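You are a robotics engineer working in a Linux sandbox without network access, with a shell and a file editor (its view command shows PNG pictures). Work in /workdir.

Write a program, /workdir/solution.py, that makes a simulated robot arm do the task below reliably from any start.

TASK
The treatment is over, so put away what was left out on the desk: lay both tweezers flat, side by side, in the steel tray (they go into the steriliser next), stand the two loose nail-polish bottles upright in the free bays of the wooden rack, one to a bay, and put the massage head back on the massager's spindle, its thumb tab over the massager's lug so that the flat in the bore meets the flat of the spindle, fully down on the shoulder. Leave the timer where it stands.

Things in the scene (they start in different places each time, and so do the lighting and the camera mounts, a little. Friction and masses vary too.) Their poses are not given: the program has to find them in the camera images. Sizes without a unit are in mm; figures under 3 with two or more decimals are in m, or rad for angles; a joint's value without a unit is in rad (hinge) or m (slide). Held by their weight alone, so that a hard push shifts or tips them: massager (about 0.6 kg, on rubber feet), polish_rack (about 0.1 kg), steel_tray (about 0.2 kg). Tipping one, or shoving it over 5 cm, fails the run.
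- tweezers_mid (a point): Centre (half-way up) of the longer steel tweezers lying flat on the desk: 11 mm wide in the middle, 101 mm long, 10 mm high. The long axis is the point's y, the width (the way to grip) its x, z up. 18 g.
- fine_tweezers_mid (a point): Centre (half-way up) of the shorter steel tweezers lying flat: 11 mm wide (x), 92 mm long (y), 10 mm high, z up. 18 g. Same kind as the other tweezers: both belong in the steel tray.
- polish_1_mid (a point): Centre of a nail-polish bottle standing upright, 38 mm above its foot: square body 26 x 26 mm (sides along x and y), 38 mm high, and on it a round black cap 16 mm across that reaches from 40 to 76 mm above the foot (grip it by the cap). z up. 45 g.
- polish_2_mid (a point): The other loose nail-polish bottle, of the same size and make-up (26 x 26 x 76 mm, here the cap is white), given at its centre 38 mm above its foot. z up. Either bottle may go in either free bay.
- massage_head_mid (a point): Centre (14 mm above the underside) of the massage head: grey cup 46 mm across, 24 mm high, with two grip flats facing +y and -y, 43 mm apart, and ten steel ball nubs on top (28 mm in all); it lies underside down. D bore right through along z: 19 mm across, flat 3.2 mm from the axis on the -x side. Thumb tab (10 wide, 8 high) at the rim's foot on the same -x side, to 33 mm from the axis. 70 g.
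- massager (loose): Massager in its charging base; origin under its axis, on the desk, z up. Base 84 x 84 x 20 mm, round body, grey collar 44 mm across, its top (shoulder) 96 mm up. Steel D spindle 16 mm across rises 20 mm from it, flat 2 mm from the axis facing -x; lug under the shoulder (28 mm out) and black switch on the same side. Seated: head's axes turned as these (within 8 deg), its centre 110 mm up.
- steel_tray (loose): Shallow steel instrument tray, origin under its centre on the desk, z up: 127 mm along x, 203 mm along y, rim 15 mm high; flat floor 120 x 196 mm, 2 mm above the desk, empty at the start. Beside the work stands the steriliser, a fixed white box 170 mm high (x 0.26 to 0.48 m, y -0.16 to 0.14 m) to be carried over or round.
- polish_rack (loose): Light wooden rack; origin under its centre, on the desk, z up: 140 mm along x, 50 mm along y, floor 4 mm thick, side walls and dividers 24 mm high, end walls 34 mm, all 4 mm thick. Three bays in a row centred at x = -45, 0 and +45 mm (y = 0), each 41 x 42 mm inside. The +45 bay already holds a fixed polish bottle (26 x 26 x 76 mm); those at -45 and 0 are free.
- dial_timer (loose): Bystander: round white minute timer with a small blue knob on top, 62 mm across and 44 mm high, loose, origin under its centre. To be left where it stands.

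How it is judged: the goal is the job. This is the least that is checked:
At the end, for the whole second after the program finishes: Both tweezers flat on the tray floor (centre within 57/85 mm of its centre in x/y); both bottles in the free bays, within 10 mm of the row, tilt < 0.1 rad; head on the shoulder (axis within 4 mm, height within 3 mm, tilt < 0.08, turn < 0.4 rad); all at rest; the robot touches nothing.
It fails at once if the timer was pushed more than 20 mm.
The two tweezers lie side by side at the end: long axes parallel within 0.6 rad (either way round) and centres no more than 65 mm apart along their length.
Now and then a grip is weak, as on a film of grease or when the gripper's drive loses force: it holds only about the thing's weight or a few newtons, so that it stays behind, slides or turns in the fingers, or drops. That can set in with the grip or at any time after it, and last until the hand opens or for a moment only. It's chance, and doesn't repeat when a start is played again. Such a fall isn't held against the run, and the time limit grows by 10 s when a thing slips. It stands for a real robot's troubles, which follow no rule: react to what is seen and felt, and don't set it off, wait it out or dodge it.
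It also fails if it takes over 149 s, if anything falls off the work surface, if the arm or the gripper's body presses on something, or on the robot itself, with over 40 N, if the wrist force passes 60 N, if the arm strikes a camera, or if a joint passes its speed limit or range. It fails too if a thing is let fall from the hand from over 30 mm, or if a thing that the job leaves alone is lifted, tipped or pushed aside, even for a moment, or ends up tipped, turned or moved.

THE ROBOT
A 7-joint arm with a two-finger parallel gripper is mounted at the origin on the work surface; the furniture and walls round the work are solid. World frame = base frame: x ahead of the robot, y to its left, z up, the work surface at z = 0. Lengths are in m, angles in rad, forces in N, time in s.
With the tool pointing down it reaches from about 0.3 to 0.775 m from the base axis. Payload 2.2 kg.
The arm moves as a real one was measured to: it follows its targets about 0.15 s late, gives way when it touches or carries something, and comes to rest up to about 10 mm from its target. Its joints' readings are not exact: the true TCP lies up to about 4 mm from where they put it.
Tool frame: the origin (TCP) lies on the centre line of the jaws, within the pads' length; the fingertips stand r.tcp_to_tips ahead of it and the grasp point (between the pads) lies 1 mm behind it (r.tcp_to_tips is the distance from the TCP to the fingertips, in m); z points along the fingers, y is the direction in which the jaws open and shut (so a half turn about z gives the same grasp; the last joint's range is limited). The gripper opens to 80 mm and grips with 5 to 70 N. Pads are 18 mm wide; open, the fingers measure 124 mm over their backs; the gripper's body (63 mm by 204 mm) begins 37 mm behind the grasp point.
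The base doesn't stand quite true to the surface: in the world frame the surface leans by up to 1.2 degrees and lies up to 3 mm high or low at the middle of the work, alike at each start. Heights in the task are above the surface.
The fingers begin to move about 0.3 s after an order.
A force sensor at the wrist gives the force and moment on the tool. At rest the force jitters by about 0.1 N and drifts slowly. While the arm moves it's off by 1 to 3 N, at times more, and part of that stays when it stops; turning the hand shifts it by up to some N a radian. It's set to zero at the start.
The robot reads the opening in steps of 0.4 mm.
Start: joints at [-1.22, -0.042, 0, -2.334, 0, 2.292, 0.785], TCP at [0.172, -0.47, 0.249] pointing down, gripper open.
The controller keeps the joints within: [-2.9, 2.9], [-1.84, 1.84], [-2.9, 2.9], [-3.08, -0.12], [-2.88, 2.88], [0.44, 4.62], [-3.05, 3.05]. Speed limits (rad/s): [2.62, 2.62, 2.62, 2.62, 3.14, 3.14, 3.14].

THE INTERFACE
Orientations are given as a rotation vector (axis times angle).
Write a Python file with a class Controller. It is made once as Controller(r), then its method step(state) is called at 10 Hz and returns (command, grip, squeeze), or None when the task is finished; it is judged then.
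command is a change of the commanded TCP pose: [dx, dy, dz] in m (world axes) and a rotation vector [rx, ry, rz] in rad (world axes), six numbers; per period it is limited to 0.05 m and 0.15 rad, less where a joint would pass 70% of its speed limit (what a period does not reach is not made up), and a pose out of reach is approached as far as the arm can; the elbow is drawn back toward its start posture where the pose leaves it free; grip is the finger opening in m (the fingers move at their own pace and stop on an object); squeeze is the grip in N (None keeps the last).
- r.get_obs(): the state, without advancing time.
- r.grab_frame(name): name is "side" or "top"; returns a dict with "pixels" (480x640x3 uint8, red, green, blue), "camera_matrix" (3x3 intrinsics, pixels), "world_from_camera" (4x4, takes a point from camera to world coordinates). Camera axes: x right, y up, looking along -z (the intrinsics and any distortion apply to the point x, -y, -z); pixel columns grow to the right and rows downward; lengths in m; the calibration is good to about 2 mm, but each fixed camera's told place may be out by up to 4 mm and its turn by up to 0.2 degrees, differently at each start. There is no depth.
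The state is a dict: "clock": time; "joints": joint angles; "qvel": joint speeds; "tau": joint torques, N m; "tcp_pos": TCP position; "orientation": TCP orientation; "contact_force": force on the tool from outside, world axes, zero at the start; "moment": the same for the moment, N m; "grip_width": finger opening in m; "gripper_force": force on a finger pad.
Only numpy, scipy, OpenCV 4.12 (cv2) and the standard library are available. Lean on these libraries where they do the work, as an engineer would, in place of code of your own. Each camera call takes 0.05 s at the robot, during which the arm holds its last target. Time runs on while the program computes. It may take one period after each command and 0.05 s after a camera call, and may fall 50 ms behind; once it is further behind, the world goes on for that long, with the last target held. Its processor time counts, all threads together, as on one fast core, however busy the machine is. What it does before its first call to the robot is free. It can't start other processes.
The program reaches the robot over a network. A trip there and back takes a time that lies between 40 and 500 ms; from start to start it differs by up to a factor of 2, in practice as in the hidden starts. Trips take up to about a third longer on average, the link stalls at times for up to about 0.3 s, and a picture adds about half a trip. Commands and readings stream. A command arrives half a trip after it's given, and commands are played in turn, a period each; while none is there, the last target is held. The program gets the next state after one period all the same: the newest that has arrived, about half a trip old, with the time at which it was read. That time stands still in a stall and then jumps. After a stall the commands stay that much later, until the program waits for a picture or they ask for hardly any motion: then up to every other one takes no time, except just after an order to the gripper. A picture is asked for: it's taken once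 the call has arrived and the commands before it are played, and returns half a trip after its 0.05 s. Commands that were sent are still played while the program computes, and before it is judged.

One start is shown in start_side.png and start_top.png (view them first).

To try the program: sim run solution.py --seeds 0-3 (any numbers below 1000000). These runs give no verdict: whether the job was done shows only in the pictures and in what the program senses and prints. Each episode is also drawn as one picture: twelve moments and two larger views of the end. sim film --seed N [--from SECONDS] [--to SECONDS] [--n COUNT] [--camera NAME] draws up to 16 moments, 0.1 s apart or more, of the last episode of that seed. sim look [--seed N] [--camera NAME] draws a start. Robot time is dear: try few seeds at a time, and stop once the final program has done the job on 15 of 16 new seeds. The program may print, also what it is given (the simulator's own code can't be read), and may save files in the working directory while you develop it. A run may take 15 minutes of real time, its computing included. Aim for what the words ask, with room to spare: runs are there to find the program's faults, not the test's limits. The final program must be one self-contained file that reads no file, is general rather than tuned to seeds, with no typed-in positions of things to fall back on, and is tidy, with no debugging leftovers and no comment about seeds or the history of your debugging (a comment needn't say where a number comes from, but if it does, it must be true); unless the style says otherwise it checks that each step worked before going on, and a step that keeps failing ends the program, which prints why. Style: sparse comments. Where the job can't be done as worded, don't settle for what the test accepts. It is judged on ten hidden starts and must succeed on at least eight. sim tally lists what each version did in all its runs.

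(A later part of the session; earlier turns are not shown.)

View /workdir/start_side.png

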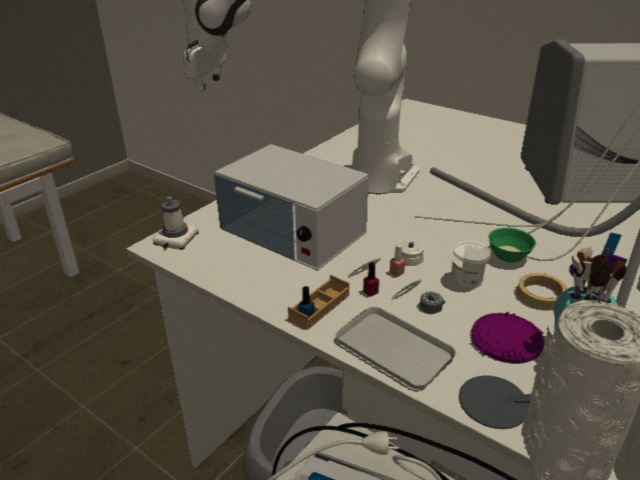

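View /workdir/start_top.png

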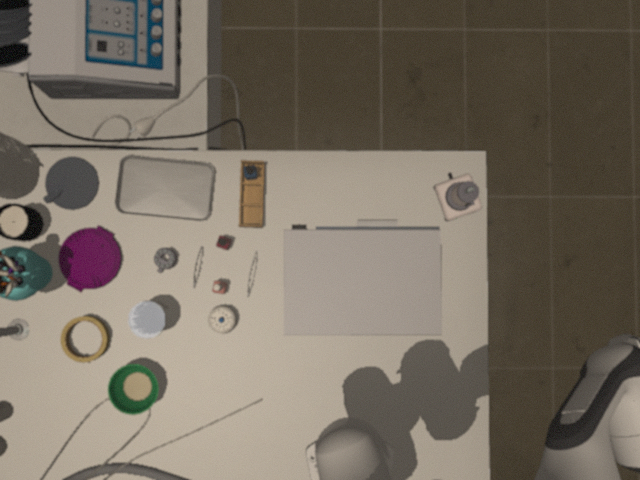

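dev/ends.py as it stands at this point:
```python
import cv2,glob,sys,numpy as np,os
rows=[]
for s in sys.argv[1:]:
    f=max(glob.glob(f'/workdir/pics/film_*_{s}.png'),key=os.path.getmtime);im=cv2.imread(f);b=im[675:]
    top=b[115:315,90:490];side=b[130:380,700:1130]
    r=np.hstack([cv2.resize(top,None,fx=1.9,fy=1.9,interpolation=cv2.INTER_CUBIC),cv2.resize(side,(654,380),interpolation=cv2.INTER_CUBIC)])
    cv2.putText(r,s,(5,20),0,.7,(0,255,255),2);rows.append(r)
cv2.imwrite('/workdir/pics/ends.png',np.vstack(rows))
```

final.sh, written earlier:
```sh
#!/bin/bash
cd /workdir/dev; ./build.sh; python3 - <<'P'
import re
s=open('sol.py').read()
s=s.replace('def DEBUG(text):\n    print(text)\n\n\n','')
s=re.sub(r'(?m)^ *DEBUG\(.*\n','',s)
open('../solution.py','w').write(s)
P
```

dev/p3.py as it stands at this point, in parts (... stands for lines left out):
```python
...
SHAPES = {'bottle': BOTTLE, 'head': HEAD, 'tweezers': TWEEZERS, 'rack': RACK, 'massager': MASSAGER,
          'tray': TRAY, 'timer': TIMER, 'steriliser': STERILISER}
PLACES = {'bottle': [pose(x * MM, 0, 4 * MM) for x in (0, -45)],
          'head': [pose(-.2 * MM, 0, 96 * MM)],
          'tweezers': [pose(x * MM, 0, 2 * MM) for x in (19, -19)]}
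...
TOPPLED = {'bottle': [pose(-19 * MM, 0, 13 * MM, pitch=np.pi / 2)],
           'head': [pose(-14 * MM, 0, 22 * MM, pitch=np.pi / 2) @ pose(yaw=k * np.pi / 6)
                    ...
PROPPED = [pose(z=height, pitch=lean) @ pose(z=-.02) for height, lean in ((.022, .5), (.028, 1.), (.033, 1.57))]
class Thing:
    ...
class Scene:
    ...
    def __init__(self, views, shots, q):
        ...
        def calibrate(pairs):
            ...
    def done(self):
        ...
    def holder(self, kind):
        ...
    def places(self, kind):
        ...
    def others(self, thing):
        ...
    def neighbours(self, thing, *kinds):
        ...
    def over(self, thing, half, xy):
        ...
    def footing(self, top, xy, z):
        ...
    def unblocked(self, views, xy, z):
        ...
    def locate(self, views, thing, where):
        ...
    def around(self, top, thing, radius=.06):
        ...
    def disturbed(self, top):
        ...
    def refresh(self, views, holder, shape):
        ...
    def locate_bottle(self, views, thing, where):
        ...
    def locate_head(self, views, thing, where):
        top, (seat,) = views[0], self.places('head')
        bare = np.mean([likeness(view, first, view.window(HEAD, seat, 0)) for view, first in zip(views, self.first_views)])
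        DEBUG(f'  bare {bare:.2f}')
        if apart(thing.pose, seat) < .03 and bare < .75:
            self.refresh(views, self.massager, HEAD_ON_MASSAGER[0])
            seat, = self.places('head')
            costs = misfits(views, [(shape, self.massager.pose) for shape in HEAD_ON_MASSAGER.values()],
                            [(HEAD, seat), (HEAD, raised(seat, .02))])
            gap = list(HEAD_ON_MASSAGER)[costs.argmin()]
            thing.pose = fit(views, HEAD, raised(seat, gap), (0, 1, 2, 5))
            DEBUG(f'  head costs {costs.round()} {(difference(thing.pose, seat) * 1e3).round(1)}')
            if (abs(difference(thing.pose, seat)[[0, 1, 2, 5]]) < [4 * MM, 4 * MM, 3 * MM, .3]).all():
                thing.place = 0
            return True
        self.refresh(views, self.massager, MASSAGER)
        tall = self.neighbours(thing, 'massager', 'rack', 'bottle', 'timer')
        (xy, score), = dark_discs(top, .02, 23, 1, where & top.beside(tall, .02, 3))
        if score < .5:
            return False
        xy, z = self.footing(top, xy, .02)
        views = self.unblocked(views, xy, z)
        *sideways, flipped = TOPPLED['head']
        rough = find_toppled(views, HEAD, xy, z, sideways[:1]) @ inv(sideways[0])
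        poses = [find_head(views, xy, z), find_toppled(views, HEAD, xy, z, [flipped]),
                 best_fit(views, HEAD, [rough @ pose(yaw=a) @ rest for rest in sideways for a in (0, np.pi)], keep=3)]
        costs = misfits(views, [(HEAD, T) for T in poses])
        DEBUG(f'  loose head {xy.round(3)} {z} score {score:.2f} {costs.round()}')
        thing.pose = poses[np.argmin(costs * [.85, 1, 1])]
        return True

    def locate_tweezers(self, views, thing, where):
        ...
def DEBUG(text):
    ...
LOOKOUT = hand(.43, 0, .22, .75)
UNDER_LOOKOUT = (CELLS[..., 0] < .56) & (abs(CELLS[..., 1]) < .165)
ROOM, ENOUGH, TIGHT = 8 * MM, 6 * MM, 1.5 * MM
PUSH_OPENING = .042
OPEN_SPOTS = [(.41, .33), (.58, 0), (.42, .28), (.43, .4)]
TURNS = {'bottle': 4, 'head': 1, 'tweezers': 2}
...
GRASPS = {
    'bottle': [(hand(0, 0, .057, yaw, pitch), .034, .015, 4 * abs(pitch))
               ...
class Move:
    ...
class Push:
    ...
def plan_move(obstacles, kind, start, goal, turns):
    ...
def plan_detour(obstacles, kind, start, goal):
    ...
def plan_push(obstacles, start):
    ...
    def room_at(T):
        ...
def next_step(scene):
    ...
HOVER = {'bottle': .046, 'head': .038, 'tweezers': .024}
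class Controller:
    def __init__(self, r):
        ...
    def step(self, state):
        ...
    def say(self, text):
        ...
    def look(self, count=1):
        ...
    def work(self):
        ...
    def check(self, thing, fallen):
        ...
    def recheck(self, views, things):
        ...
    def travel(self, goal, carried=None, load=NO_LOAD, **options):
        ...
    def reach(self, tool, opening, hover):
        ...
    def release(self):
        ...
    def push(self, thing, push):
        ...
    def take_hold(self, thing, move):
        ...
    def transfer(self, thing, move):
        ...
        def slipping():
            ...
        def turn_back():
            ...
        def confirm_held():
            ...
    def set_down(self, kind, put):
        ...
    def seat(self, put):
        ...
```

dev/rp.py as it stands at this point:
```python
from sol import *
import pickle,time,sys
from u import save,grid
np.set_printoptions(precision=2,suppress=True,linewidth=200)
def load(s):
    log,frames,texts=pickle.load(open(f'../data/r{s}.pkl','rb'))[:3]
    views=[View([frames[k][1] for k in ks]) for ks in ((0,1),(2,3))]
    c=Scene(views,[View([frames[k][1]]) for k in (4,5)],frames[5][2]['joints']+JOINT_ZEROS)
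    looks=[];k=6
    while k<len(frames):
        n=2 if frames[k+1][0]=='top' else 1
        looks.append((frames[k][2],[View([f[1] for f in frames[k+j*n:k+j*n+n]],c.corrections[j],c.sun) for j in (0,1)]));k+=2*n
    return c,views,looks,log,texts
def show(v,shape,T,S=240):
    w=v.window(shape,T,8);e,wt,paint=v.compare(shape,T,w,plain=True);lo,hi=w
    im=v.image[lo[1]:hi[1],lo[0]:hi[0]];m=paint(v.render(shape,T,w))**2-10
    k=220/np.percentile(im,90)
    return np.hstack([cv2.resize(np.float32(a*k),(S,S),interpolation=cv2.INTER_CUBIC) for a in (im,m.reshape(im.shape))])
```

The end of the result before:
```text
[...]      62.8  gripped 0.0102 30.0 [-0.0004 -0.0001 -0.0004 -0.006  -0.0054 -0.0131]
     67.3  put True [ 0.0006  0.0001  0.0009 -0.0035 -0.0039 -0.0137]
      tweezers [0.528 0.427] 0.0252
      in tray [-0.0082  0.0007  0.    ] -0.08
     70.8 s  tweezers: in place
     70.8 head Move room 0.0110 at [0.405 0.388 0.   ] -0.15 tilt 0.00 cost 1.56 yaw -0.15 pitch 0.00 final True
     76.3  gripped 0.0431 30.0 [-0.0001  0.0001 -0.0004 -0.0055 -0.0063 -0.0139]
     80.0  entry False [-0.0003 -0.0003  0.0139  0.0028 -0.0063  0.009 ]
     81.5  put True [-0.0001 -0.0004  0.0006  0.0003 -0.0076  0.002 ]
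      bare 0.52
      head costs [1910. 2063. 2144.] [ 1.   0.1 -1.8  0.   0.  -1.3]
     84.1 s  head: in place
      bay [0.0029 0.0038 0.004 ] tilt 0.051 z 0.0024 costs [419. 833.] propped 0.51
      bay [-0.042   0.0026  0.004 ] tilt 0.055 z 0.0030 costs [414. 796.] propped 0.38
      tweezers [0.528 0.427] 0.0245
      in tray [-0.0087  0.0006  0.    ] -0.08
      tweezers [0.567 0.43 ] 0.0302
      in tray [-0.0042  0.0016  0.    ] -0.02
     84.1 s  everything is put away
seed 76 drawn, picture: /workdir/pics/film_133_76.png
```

```bash
cd /workdir/dev && python3 - <<'E'
import pickle,numpy as np
log=pickle.load(open('../data/r111.pkl','rb'))[0]
for st,ref,p,sent,err,trim,op in log:
    if 10.7<st['clock']<14: print(round(st['clock'],1),(ref[:3,3]*1e3).round(),(p[:3,3]*1e3).round(),np.round(st['contact_force'],1),round(st['grip_width'],4),round(st['gripper_force'],1),op)
E
sim tally | tail -4
```

```text
10.8 [403. 395.  19.] [403. 395.  18.] [-1.   0.2  0.6] 0.0431 30.0 0.0
10.8 [403. 395.  21.] [403. 395.  18.] [-1.1  0.3  1.6] 0.0431 30.0 0.0
11.0 [403. 395.  30.] [403. 395.  18.] [-1.4 -0.1  1.4] 0.0431 30.0 0.0
11.1 [403. 395.  49.] [403. 395.  18.] [-1.2 -0.1  2. ] 0.0431 30.0 0.0
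11.2 [403. 395.  74.] [403. 395.  18.] [-1.7 -0.2  1.7] 0.0431 30.0 0.0
11.2 [403. 395. 102.] [403. 395.  19.] [-0.9  0.7 -0.8] 0.0431 30.0 0.0
11.4 [404. 394. 125.] [403. 396.  27.] [-1.7  0.3 -2.1] 0.0431 30.0 0.0
11.4 [408. 389. 140.] [403. 396.  43.] [-0.6  0.4 -2.3] 0.0431 30.0 0.0
11.6 [413. 382. 143.] [405. 397.  70.] [ 0.5 -1.5 -3. ] 0.0431 9.0 0.0
11.7 [416. 379. 145.] [406. 396. 101.] [0.1 0.1 0.7] 0.0431 8.2 0.0
11.8 [418. 376. 145.] [406. 396. 130.] [-0.9  0.7  0.5] 0.0431 8.2 0.0
11.9 [417. 377. 143.] [408. 391. 146.] [-1.5  0.9  1.5] 0.0431 8.2 0.0
11.9 [415. 379. 134.] [412. 384. 149.] [-0.4  0.5  0.1] 0.0431 8.2 0.0
12.1 [412. 384. 116.] [415. 376. 146.] [-0.2 -1.1 -1.4] 0.0431 8.2 0.0
12.2 [408. 389.  95.] [416. 372. 145.] [-0.7  0.4 -0.8] 0.0431 8.2 0.0
12.2 [405. 393.  79.] [416. 373. 143.] [0.  1.4 0.3] 0.0431 8.2 0.0
12.4 [403. 395.  70.] [414. 376. 133.] [-1.   1.2  1. ] 0.0431 8.2 0.0
12.4 [403. 395.  61.] [410. 381. 118.] [-0.   0.5  0.7] 0.0431 8.2 0.0
12.6 [403. 395.  51.] [405. 388.  95.] [-1.  -0.6 -0.2] 0.0431 8.2 0.0
12.7 [403. 395.  49.] [402. 393.  76.] [-0.1  1.5 -2.5] 0.0431 8.2 0.0
12.8 [403. 395.  48.] [401. 396.  63.] [-1.2  1.2 -2. ] 0.0431 8.2 0.0
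12.9 [403. 395.  44.] [402. 396.  56.] [-1.4 -0.4  0.5] 0.0412 8.2 0.0
13.0 [403. 395.  40.] [403. 395.  50.] [-0.6  0.3 -0.1] 0.0219 0.0 0.0
13.1 [403. 395.  36.] [403. 394.  47.] [-0.6  0.6 -0.3] 0.0042 0.0 0.0
13.2 [403. 395.  36.] [403. 394.  46.] [-0.8  1.   0.3] 0.0008 0.0 0.0
13.3 [403. 395.  36.] [403. 394.  45.] [-0.  1.  1.] 0.0004 0.0 0.0
13.4 [403. 395.  36.] [402. 394.  41.] [-1.   0.5  0.8] 0.0004 0.0 0.0
13.5 [403. 395.  36.] [402. 393.  37.] [-1.   0.4  0.1] 0.0004 0.0 0.0
13.6 [403. 395.  36.] [402. 394.  35.] [-1.   0.9 -0.2] 0.0004 0.0 0.0
13.7 [403. 395.  38.] [403. 394.  36.] [-0.5  0.7  0.4] 0.0004 0.0 0.06
13.8 [403. 395.  47.] [403. 395.  36.] [-0.8  1.  -0.1] 0.0004 0.0 0.06
13.9 [403. 395.  66.] [403. 395.  36.] [-0.8  0.8 -0.1] 0.0004 0.0 0.06
13.9 [403. 395.  92.] [404. 395.  36.] [-0.6  0.6  0.1] 0.0004 0.0 0.06
version 98, dev/tmp_run.py: 1 runs, on seeds 86; peak wrist force 10 N, highest fall 0 mm, largest shift of a thing to be left alone 0 mm
version 99, dev/tmp_run.py: 1 runs, on seeds 111; peak wrist force 9 N, highest fall 8 mm, largest shift of a thing to be left alone 0 mm
version 100, dev/tmp_run.py: 1 runs, on seeds 76; peak wrist force 9 N, highest fall 0 mm, largest shift of a thing to be left alone 0 mm
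The program as it stands hasn't run.
```

```bash
cd /workdir/dev && ./final.sh; grep -n DEBUG ../solution.py; awk 'length>120{print FILENAME":"FNR": "length": "$0}' ../solution.py; python3 - <<'E'
import ast,re,collections
src=open('/workdir/solution.py').read()
names=collections.Counter(re.findall(r'[A-Za-z_]\w*',src))
t=ast.parse(src)
for n in ast.walk(t):
    if isinstance(n,(ast.FunctionDef,ast.ClassDef)) and names[n.name]<2: print('unused',n.name)
    if isinstance(n,ast.Name) and isinstance(n.ctx,ast.Store) and names[n.id]<2: print('unused var',n.id,n.lineno)
    if isinstance(n,ast.Attribute) and isinstance(n.ctx,ast.Store) and names[n.attr]<2: print('unused attr',n.attr,n.lineno)
    if isinstance(n,ast.FunctionDef):
        loads={x.id for x in ast.walk(n) if isinstance(x,ast.Name) and isinstance(x.ctx,ast.Load)}
        for x in ast.walk(n):
            if isinstance(x,ast.Name) and isinstance(x.ctx,ast.Store) and x.id not in loads and x.id!='_': print('unread',n.name,x.id)
        for a in n.args.args:
            if a.arg not in loads and a.arg!='self': print('unused arg',n.name,a.arg)
E
sed -n '/^def peaks/,/^def find_pads/p;/^class Scene/,/^# -* planning/p' ../solution.py
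```

```text
unused Controller
def peaks(score, count=1, gap=1):
    score, found = np.float32(score), []
    for _ in range(count):
        cell = np.unravel_index(np.argmax(score), score.shape)
        found.append((cell, score[cell]))
        score = cv2.circle(score.copy(), (int(cell[1]), int(cell[0])), gap, float(score.min()), -1)
    return found


def sweep(lines, stamps, where):
    """The best pose for a line drawing, and its score."""
    lines = cv2.resize(lines, None, fx=.5, fy=.5, interpolation=cv2.INTER_AREA)
    scores = np.array([cv2.filter2D(lines, -1, s) for s in stamps]) * where[::2, ::2]
    turn, *cell = np.unravel_index(scores.argmax(), scores.shape)
    return pose(*cell_xy(2 * np.array(cell) + .5), 0, YAWS[turn]), scores.max()


def blobs(mask, close, least, most):
    """Cells of the connected patches with an area (mm2) in the given range, largest first."""
    mask = cv2.morphologyEx(np.uint8(mask), cv2.MORPH_CLOSE, np.ones((close, close))) * ON_DESK
    _, labels, stats, _ = cv2.connectedComponentsWithStats(mask)
    area = stats[:, cv2.CC_STAT_AREA] * (CELL / MM) ** 2
    return [np.argwhere(labels == k) for k in np.argsort(-area) if k and least < area[k] < most]


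def dark_discs(top, z, radius, count, where):
    template = stamp(lambda x, y: np.hypot(x, y) > radius, radius + 8)
    light = cv2.copyMakeBorder(np.log(top.tints(z)[0] + .1), *[len(template) // 2] * 4, cv2.BORDER_REPLICATE)
    score = cv2.matchTemplate(light, template, cv2.TM_CCOEFF_NORMED)
    return [(cell_xy(cell), s) for cell, s in peaks(score * (ON_DESK & where), count, int(radius * MM / CELL))]


def red_spots(top, where):
    _, hue, vivid = top.tints(.03)
    return [cell_xy(cv2.minAreaRect(np.float32(cells))[0])
            for cells in blobs((vivid > .13) & (hue > -70) & (hue < 28), 3, 150, 2000)
            if -30 < np.median(hue[tuple(cells.T)]) < 26 and where[tuple(cells.T)].mean() > .5]


def find_bottle(views, xy, z=0.):
    centred = fit(views, BOTTLE, pose(*xy, z), (0, 1), 3)
    return best_fit(views, BOTTLE, [centred @ pose(yaw=k * np.pi / 12) for k in range(-3, 3)])


def find_toppled(views, shape, xy, z, rests, **options):
    """The best pose among the given ways to lie, each tried at every turn."""
    guesses = [pose(*xy, z, yaw) @ rest for rest in rests for yaw in np.arange(16) * np.pi / 8]
    return best_fit(views, shape, guesses, keep=2, **options)


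def find_rack(top):
    _, hue, vivid = top.tints(.015)
    for cells in blobs((vivid > .14) & (hue > 25) & (hue < 110), 5, 4000, 13000):
        centre, sides, angle = cv2.minAreaRect(np.float32(cells))
        if max(sides) > 2 * min(sides):
            yaw = np.radians(angle + 90 * (sides[1] > sides[0]))
            return best_fit([top], RACK, [pose(*cell_xy(centre), 0, yaw + k * np.pi) for k in (0, 1)])
    raise Failure('the rack is not to be seen')


def find_massager(top, posed):
    """A dark disc with the black plug of the charging base beside it, which also tells its turn."""
    light = np.log(top.plan(.01).mean(2) + 8)
    specks = cv2.GaussianBlur(light, (0, 0), 5) - cv2.GaussianBlur(light, (0, 0), 1.5)
    found = []
    for xy, score in dark_discs(top, .03, 30, 6, top.beside(posed, .03, 7)):
        ring = near(xy, .053) & ~near(xy, .043) & top.beside([*posed, (MASSAGER_BODY, pose(*xy))], .01, 5)
        plugs = peaks(specks * ring, 3, 10)
        guesses = [pose(*xy, 0, np.arctan2(*(cell_xy(cell) - xy)[::-1])) for cell, s in plugs if s >= plugs[0][1] / 2]
        found.append((score * plugs[0][1], guesses))
    _, guesses = max(found, key=lambda spot: spot[0])
    return best_fit([top], MASSAGER, guesses, keep=3, rounds=8)


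def nub_waves(top, z):
    """How much each cell is the centre of a ring of ten nubs; the phase gives the ring's turn."""
    light = np.log(top.plan(z + .027).mean(2) + 8)
    detail = cv2.GaussianBlur(light, (0, 0), 1) - cv2.GaussianBlur(light, (0, 0), 2.5)
    return cv2.filter2D(detail, -1, NUB_STAMPS[0]) + 1j * cv2.filter2D(detail, -1, NUB_STAMPS[1])


def spot_head(top, posed):
    """Of the dark discs, shadows among them, the one that has nubs."""
    nubs = abs(nub_waves(top, 0))
    return max(dark_discs(top, .02, 23, 5, top.beside(posed, .02, 17)),
               key=lambda spot: spot[1] * nubs[near(spot[0], .006)].max())[0]


def find_head(views, xy, z=0.):
    """The ring of nubs gives the turn to within a tenth; the tab and the bore settle which tenth."""
    wave = nub_waves(views[0], z)
    (cell, _), = peaks(abs(wave) * near(xy, .01))
    centred = fit(views, HEAD, pose(*xy, z), axes=(0, 1), rounds=3)
    guesses = [pose(*cell_xy(cell), z, (np.angle(wave[cell]) + 2 * np.pi * k) / 10) for k in range(10)]
    guesses += [centred @ pose(yaw=k * np.pi / 10) for k in range(20)]
    return best_fit(views, HEAD, guesses, keep=2, rounds=5)


def find_tray(top, posed):
    T, _ = sweep(top.plan(.008, top.ridges(11)).clip(0, .15) * top.beside(posed, .008, 5), TRAY_STAMPS, ON_DESK)
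    return fit([top], TRAY, T, rounds=8)


def find_timer(top, posed):
    """Goes by the blue knob."""
    _, hue, vivid = top.tints(.04)
    blue = vivid * np.cos(np.radians(hue + 140))
    specks = cv2.GaussianBlur(blue, (0, 0), 2) - cv2.GaussianBlur(blue, (0, 0), 6)
    (cell, _), = peaks(specks * top.beside(posed, .04, 13))
    return pose(*cell_xy(cell))


def find_sun(top, bottles):
    """Where a point's shadow falls per unit of its height, judged from the bottles' shadows."""
    light = top.tints(0)[0][::2, ::2]
    suns = np.float32(list(product(np.sinh(np.arange(-22, 23) * .06), repeat=2)))
    score = np.zeros(len(suns))
    for T in bottles:
        where = (near(T[:2, 3], .07) & (top.plan(0, top.mask([(BOTTLE, T)], 3)) < .3))[::2, ::2]
        offset = np.float32(CELLS[::2, ::2][where] - T[:2, 3])
        along, length = suns @ offset.T, (suns ** 2).sum(1)[:, None] + 1e-6
        shaded = False
        for height, radius in (.038, .0145), (.074, .008):
            h = np.clip(along / length, 0, height)
            shaded = shaded | ((offset ** 2).sum(1) - 2 * h * along + h * h * length < radius ** 2)
        score += shaded @ (np.clip(np.median(light[where]) - light[where], 0, .3) - .14)
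    return suns[score.argmax()] * (score.max() > .3)


def find_pads(side, tool):
class Scene:
    """Where everything is, as last seen."""

    def __init__(self, views, shots, q):
        """Finds everything in the views, and sets the cameras right against the arm (in the shots) and each other."""
        top, side = views
        told = [view.T for view in views]
        tool, cap = kinematics(q)[0], apply(kinematics([*q[:6], 0])[0], WRIST_CAP)
        marks = [(0, cap, find_wrist_cap(shots[0], cap), .2), (1, tool[:3, 3], find_pads(shots[1], tool), [.15, .6])]

        def calibrate(pairs):
            self.corrections = camera_corrections([(view.K, T) for view, T in zip(views, told)], marks, pairs)
            for view, T, correction in zip(views, told, self.corrections):
                view.T = T @ correction

        calibrate([])
        rack = find_rack(top)
        bottles = [find_bottle([top], xy) for xy in red_spots(top, WORK_AREA)[:2]]
        if len(bottles) < 2:
            raise Failure('two loose bottles are not to be seen')
        self.sun = top.sun = side.sun = find_sun(top, bottles)
        posed = [(STERILISER, np.eye(4)), (RACK, rack), *[(BOTTLE, T) for T in bottles]]
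        timer = find_timer(top, posed)
        posed.append((TIMER, timer))
        massager = find_massager(top, posed)
        posed.append((MASSAGER, massager))
        xy = spot_head(top, posed)
        things = [Thing('rack', rack), Thing('massager', massager), Thing('head', find_head(views, xy)),
                  *[Thing('bottle', T) for T in bottles]]

        pairs = []
        for thing, z in zip(things, (.02, .07, .018, .03, .03)):
            seen = [fit([view], SHAPES[thing.kind], thing.pose, axes) for view, axes in zip(views, ((0, 1), (1, 2)))]
            pairs.append((apply(thing.pose, [0, 0, z]), *[v.project(apply(T, [0, 0, z])) for v, T in zip(views, seen)]))
        calibrate(pairs)
        for thing in things:
            thing.pose = fit(views, SHAPES[thing.kind], thing.pose, rounds=4)

        self.rack, self.massager, *self.loose = things
        self.tray = Thing('tray', find_tray(top, posed))
        self.fixtures = [Thing('steriliser', np.eye(4)), Thing('clutter', np.eye(4)), self.rack, self.massager,
                         self.tray, Thing('timer', timer)]
        for _ in range(2):
            self.loose.append(Thing('tweezers', np.eye(4)))
            if not self.locate(views, self.loose[-1], top.beside([(TRAY, self.tray.pose)], 0)):
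                raise Failure('two tweezers are not to be seen')
        self.first_views, self.first_spots = views, [thing.pose[:2, 3] for thing in self.loose]

    def done(self):
        return all(thing.place is not None for thing in self.loose)

    def holder(self, kind):
        return {'bottle': self.rack, 'head': self.massager, 'tweezers': self.tray}[kind]

    def places(self, kind):
        return [self.holder(kind).pose @ place for place in PLACES[kind]]

    def others(self, thing):
        return [other for other in self.fixtures + self.loose if other is not thing]

    def neighbours(self, thing, *kinds):
        return [(SHAPES[other.kind], other.pose) for other in self.others(thing) if other.kind in kinds]

    def over(self, thing, half, xy):
        return (abs(apply(inv(thing.pose), [*xy, 0])[:2]) < half).all()

    def footing(self, top, xy, z):
        """The place and the height of the surface for something that the top view shows at xy, z above the desk."""
        high = top.along_ray(xy, z, z + .17)
        if (abs(high - [.37, -.01]) < [.11, .15]).all():
            return high, .17
        return xy, 2 * MM * self.over(self.tray, (.06, .098), xy) + 4 * MM * self.over(self.rack, (.068, .023), xy)

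    def unblocked(self, views, xy, z):
        """The views, less the side view if the steriliser stands in its way."""
        sight = np.linspace([*xy, z + .015], views[1].T[:3, 3], 100)
        return views if Obstacles(self.fixtures[:1]).distance(sight) > 0 else views[:1]

    def locate(self, views, thing, where):
        """Finds a thing within a part of the plan and notes if it is where it belongs; returns whether it was found."""
        finder = {'bottle': self.locate_bottle, 'head': self.locate_head, 'tweezers': self.locate_tweezers}[thing.kind]
        thing.place = None
        return finder(views, thing, where & WORK_AREA)

    def around(self, top, thing, radius=.06):
        return near(top.along_ray(thing.pose[:2, 3], thing.pose[2, 3], 0), radius)

    def disturbed(self, top):
        """Where the desk looks different from at first, or things lay then."""
        now, then = top.tints(.02)[0], self.first_views[0].tints(.02)[0]
        changed = cv2.dilate(np.uint8(cv2.blur(abs(now - then), (3, 3)) > .08), np.ones((15, 15))) > 0
        return np.any([changed] + [near(xy, .03) for xy in self.first_spots], 0)

    def refresh(self, views, holder, shape):
        """Follows a holder that has been nudged."""
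        T = fit(views, shape, holder.pose)
        if apart(T, holder.pose) > 2.5 * MM or abs(wrap(yaw_of(T) - yaw_of(holder.pose))) > .05:
            holder.pose = T

    def locate_bottle(self, views, thing, where):
        top, twin = views[0], self.neighbours(thing, 'bottle')
        x, y, z = apply(twin[0][1], [0, 0, .025])
        spots = [xy for xy in red_spots(top, where) if np.linalg.norm(xy - top.along_ray([x, y], z, .03)) > .018]
        if not spots:
            return False
        self.refresh(views, self.rack, RACK)
        xy, z = self.footing(top, min(spots, key=lambda xy: apart(pose(*xy), thing.pose)), .03)
        if not self.over(self.rack, (.085, .04), xy):
            views = self.unblocked(views, xy, z)
            poses = [find_bottle(views, xy, z), find_toppled(views, BOTTLE, xy, z, TOPPLED['bottle'])]
            thing.pose = poses[np.argmin(misfits(views, [(BOTTLE, T) for T in poses]))]
            return True
        empty = [first.patched(view, twin) for first, view in zip(self.first_views, views)]
        propped = find_toppled(views, BOTTLE, xy, z, PROPPED, empty=empty, axes=range(6), rounds=5)
        upright = fit(views, RACKED_BOTTLE, pose(*xy, z, yaw_of(self.rack.pose)))
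        leaning = fit(views, RACKED_BOTTLE, upright, (0, 1, 2, 3, 4))
        costs = misfits(views, [(RACKED_BOTTLE, leaning), (BOTTLE, propped)], empty=empty)
        if costs[1] < .8 * costs[0] and tilt_of(propped) > .3:
            thing.pose = propped
        elif tilt_of(leaning) > .18 or abs(leaning[2, 3] - z) > 6 * MM:
            thing.pose = leaning
        else:
            thing.pose = upright
            thing.place = next((k for k, bay in enumerate(self.places('bottle')) if apart(upright, bay) < .012), None)
        return True

    def locate_head(self, views, thing, where):
        top, (seat,) = views[0], self.places('head')
        bare = np.mean([likeness(view, first, view.window(HEAD, seat, 0))
                        for view, first in zip(views, self.first_views)])
        if apart(thing.pose, seat) < .03 and bare < .75:
            self.refresh(views, self.massager, HEAD_ON_MASSAGER[0])
            seat, = self.places('head')
            costs = misfits(views, [(shape, self.massager.pose) for shape in HEAD_ON_MASSAGER.values()],
                            [(HEAD, seat), (HEAD, raised(seat, .02))])
            gap = list(HEAD_ON_MASSAGER)[costs.argmin()]
            thing.pose = fit(views, HEAD, raised(seat, gap), (0, 1, 2, 5))
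            if (abs(difference(thing.pose, seat)[[0, 1, 2, 5]]) < [5 * MM, 5 * MM, 3 * MM, .3]).all():
                thing.place = 0
            return True
        self.refresh(views, self.massager, MASSAGER)
        tall = self.neighbours(thing, 'massager', 'rack', 'bottle', 'timer')
        (xy, score), = dark_discs(top, .02, 23, 1, where & top.beside(tall, .02, 3))
        if score < .5:
            return False
        xy, z = self.footing(top, xy, .02)
        views = self.unblocked(views, xy, z)
        *sideways, flipped = TOPPLED['head']
        rough = find_toppled(views, HEAD, xy, z, sideways[:1]) @ inv(sideways[0])
        poses = [find_head(views, xy, z), find_toppled(views, HEAD, xy, z, [flipped]),
                 best_fit(views, HEAD, [rough @ pose(yaw=a) @ rest for rest in sideways for a in (0, np.pi)], keep=3)]
        costs = misfits(views, [(HEAD, T) for T in poses])
        thing.pose = poses[np.argmin(costs * [.85, 1, 1])]
        return True

    def locate_tweezers(self, views, thing, where):
        """Goes mainly by the blades, which make thinner lines than shadows do, and favours the expected spot."""
        posed = self.neighbours(thing, *SHAPES.keys() - {'tray'})
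        rim = apply(self.tray.pose, np.c_[rect(124, 200, round_by=19), np.full(16, 8)] * MM)
        lines, seen = [], [view.beside(posed, .005, 5) for view in views]
        for view in views:
            off_rim = cv2.polylines(np.ones_like(view.image[..., 0]), [np.int32(view.project(rim) + .5)], True, 0, 7)
            thin, broad = (view.plan(.005, view.ridges(width) * off_rim) for width in (3, 9))
            lines.append(thin.clip(0, .05) + .15 * broad.clip(0, .12))
        lines = np.ma.array(lines, mask=np.invert(seen)).mean(0).filled(0) * seen[0]
        T, score = sweep(lines, TWEEZERS_STAMPS, where * (1 + near(thing.pose[:2, 3], .012)))
        if score < .008:
            return False
        xy, z = self.footing(views[0], T[:2, 3], 0)
        thing.pose = fit(self.unblocked(views, xy, z), TWEEZERS, pose(*xy, z, yaw_of(T)))
        for k, place in enumerate(self.places('tweezers')):
            off = inv(place) @ thing.pose
            if abs(off[0, 3]) < .014 and abs(off[1, 3]) < .025 and abs(wrap(yaw_of(off), np.pi)) < .2:
                thing.place = k
        return True


# ---------------------------------------------------------------- planning
```

```bash
cd /workdir/dev && python3 - <<'E'
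s=open('p1.py').read()
def rep(a,b):
    global s
    assert s.count(a)==1,a
    s=s.replace(a,b)
rep("def spot_head(top, posed):","def spot_head(top, where):")
rep('''    return max(dark_discs(top, .02, 23, 5, top.beside(posed, .02, 17)),
               key=lambda spot: spot[1] * nubs[near(spot[0], .006)].max())[0]
''','''    spots = [(xy, score) for xy, score in dark_discs(top, .02, 23, 5, where) if score > .45]
    return max(spots, key=lambda spot: spot[1] * nubs[near(spot[0], .006)].max())[0] if spots else None
''')
open('p1.py','w').write(s)
s=open('p3.py').read()
rep('''        xy = spot_head(top, posed)
''','''        xy = spot_head(top, top.beside(posed, .02, 17))
        if xy is None:
            raise Failure('the massage head is not to be seen')
''')
rep('''        (xy, score), = dark_discs(top, .02, 23, 1, where & top.beside(tall, .02, 3))
        if score < .5:
''','''        xy = spot_head(top, where & top.beside(tall, .02, 13))
        if xy is None:
''')
rep("{z} score {score:.2f} {costs","{z} {costs")
open('p3.py','w').write(s)
E
./final.sh; cat > t33.py <<'E'
from rp import *
import sol
sol.DEBUG=lambda t:None
from multiprocessing import Pool
def one(s):
    c,V,looks,*_=load(s);fr=pickle.load(open(f'../data/r{s}.pkl','rb'))[1]
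    W=[View([fr[k][1]],C,c.sun) for k,C in zip((4,5),c.corrections)];out=[]
    sc=dark_discs(V[0],.02,23,1,near(c.loose[0].pose[:2,3],.02))[0][1]
    if sc<.65: out.append(('disc',sc))
    for th in c.loose:
        T=th.pose;ok=c.locate(W,th,c.around(W[0],th)&~UNDER_LOOKOUT)
        per={'head':2*np.pi,'bottle':np.pi/2,'tweezers':np.pi}[th.kind];d=inv(T)@th.pose
        if not ok or abs(d[0,3])>.003 or abs(d[1,3])>(.008 if th.kind=='tweezers' else .003) or tilt_of(d)>.1 or abs(wrap(yaw_of(d),per))>.12: out.append((th.kind,ok,(d[:2,3]*1e3).round(1),round(wrap(yaw_of(d),per),2),round(tilt_of(d),2)))
        th.pose=T
    return s,out
if __name__=='__main__':
    for s,o in Pool(4).map(one,[0,1,2,3,5,6,7,8,16,17,111,*range(20,90)]):
        if o: print(s,o)
E
OMP_NUM_THREADS=1 python3 t31.py | grep '\[\|FAIL\|room'; OMP_NUM_THREADS=1 python3 t33.py
```

```text
81 hM11 bM10 bM14 tM16 tP7 tM8 [array([-0.92,  4.68, -0.81,  2.12,  0.35,  0.68, -0.28, -0.66,  0.63, -0.11,  0.26, -0.74])]
111 [('disc', np.float32(0.62906384))]
20 [('bottle', True, array([-0.2, -0.2]), np.float64(0.42), np.float64(0.0))]
21 [('bottle', True, array([ 0.1, -1. ]), np.float64(0.17), np.float64(0.0))]
30 [('tweezers', True, array([-3.2,  6.3]), np.float64(0.03), np.float64(0.0))]
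35 [('bottle', True, array([-0.1, -0.1]), np.float64(0.13), np.float64(0.0))]
54 [('bottle', True, array([ 0.2, -0.5]), np.float64(0.16), np.float64(0.0))]
58 [('bottle', True, array([ 12.4, -14.7]), np.float64(0.65), np.float64(1.57))]
65 [('head', False, array([0., 0.]), np.float64(0.0), np.float64(0.0)), ('tweezers', True, array([ 1.7, -8.6]), np.float64(0.05), np.float64(0.0))]
66 [('bottle', True, array([-0.4,  0.6]), np.float64(0.19), np.float64(0.0))]
77 [('bottle', True, array([  0.2, -16.2]), np.float64(0.05), np.float64(1.57))]
86 [('bottle', True, array([14., -4.]), np.float64(-0.14), np.float64(1.57))]
88 [('bottle', True, array([-0. , -0.3]), np.float64(0.16), np.float64(0.0))]
```

```bash
cd /workdir/dev && cat > t34.py <<'E'
from rp import *
import sol
sol.DEBUG=lambda t:None
from multiprocessing import Pool
def rat(c,W,xy):
    W=c.unblocked(W,xy,0);P=[find_bottle(W,xy,0),find_toppled(W,BOTTLE,xy,0,TOPPLED['bottle'])]
    m=misfits(W,[(BOTTLE,T) for T in P])
    d=[sum(np.mean(-np.log(v.compare(BOTTLE,T,v.window(BOTTLE,T))[1])) for v in W) for T in P]
    return m[1]/m[0],d[1]/d[0]
def one(s):
    c,V,looks,*_=load(s);fr=pickle.load(open(f'../data/r{s}.pkl','rb'))[1]
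    W=[View([fr[k][1]],C,c.sun) for k,C in zip((4,5),c.corrections)]
    return [(s,*rat(c,W,b.pose[:2,3])) for b in c.loose[1:3]]
if __name__=='__main__':
    a=np.array(sum(Pool(4).map(one,[0,1,2,3,5,6,7,8,16,17,111,*range(20,90)]),[]));print(a[np.argsort(a[:,1])][:8]);print(a[np.argsort(a[:,2])][:8],np.median(a,0))
    c,V,looks,*_=load(6)
    for st,W in looks:
        sp=red_spots(W[0],near([.6,.1],.05))
        if sp: print('toppled',st['clock'],rat(c,W,sp[0]))
E
OMP_NUM_THREADS=1 python3 t34.py
```

```text
[[86.    0.92  1.31]
 [58.    0.94  2.24]
 [77.    0.98  1.8 ]
 [20.    0.99  1.9 ]
 [76.    1.03  1.81]
 [21.    1.06  1.38]
 [30.    1.06  2.4 ]
 [63.    1.08  1.91]]
[[ 1.    1.26  1.3 ]
 [86.    0.92  1.31]
 [21.    1.06  1.38]
 [75.    1.51  1.38]
 [67.    1.17  1.42]
 [83.    1.35  1.42]
 [ 3.    1.55  1.46]
 [ 1.    1.89  1.47]] [50.    1.71  2.08]
toppled 36.0667 (np.float64(0.43753956550191475), np.float64(0.6990366946193944))
toppled 54.3083 (np.float64(0.5213802464628429), np.float64(0.5909563809358741))
toppled 66.9333 (np.float64(0.5143232676758862), np.float64(0.5879507399770224))
toppled 76.5583 (np.float64(0.5093616126356886), np.float64(0.5883415933422985))
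toppled 89.2167 (np.float64(0.5081530218017861), np.float64(0.5806030147564563))
```

```bash
cd /workdir/dev && sed -i 's/thing.pose = poses\[np.argmin(misfits(views, \[(BOTTLE, T) for T in poses\]))\]/thing.pose = poses[np.argmin(misfits(views, [(BOTTLE, T) for T in poses]) * [.75, 1])]/' p3.py && ./final.sh && grep -c '\[.75, 1\]' ../solution.py; cd ..; awk 'length>120' solution.py; md5sum solution.py; sim run solution.py --seeds 200-203 && python3 dev/ends.py 200 201 202 203
```

View /workdir/pics/ends.png

```text
1
cd1d3cbcbe7569f75843def2d22dc7c2  solution.py
seed 200: ran (84.93 s, 3.67 s of it while the program computed)
  peaks (forces smoothed over 0.04 s; joint_speed as a share of its limit): {'wrist_N': 8.9, 'joint_speed': 0.59}
  printed:
     20.0 s  bottle: in place
     35.3 s  bottle: in place
     49.3 s  tweezers: in place
     62.0 s  head: in place
     82.2 s  tweezers: in place
     82.2 s  everything is put away
seed 201: ran (84.74 s, 3.64 s of it while the program computed)
  peaks (forces smoothed over 0.04 s; joint_speed as a share of its limit): {'wrist_N': 10.28, 'joint_speed': 0.59}
  printed:
     18.8 s  head: in place
     32.2 s  bottle: in place
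     47.2 s  bottle: in place
     61.2 s  tweezers: in place
     82.0 s  tweezers: in place
     82.0 s  everything is put away
seed 202: ran (81.44 s, 3.61 s of it while the program computed)
  peaks (forces smoothed over 0.04 s; joint_speed as a share of its limit): {'wrist_N': 9.29, 'joint_speed': 0.57}
  printed:
     16.9 s  bottle: in place
     28.0 s  bottle: in place
     41.5 s  tweezers: in place
     57.6 s  head: in place
     78.5 s  tweezers: in place
     78.5 s  everything is put away
seed 203: ran (88.38 s, 4.09 s of it while the program computed)
  peaks (forces smoothed over 0.04 s; joint_speed as a share of its limit): {'wrist_N': 8.53, 'joint_speed': 0.56}
  printed:
     20.5 s  bottle: in place
     36.2 s  bottle: in place
     49.8 s  tweezers: in place
     64.2 s  head: in place
     85.3 s  tweezers: in place
     85.3 s  everything is put away
seed 200 drawn, picture: /workdir/pics/film_137_200.png
seed 201 drawn, picture: /workdir/pics/film_137_201.png
seed 202 drawn, picture: /workdir/pics/film_137_202.png
seed 203 drawn, picture: /workdir/pics/film_137_203.png
4 run
```

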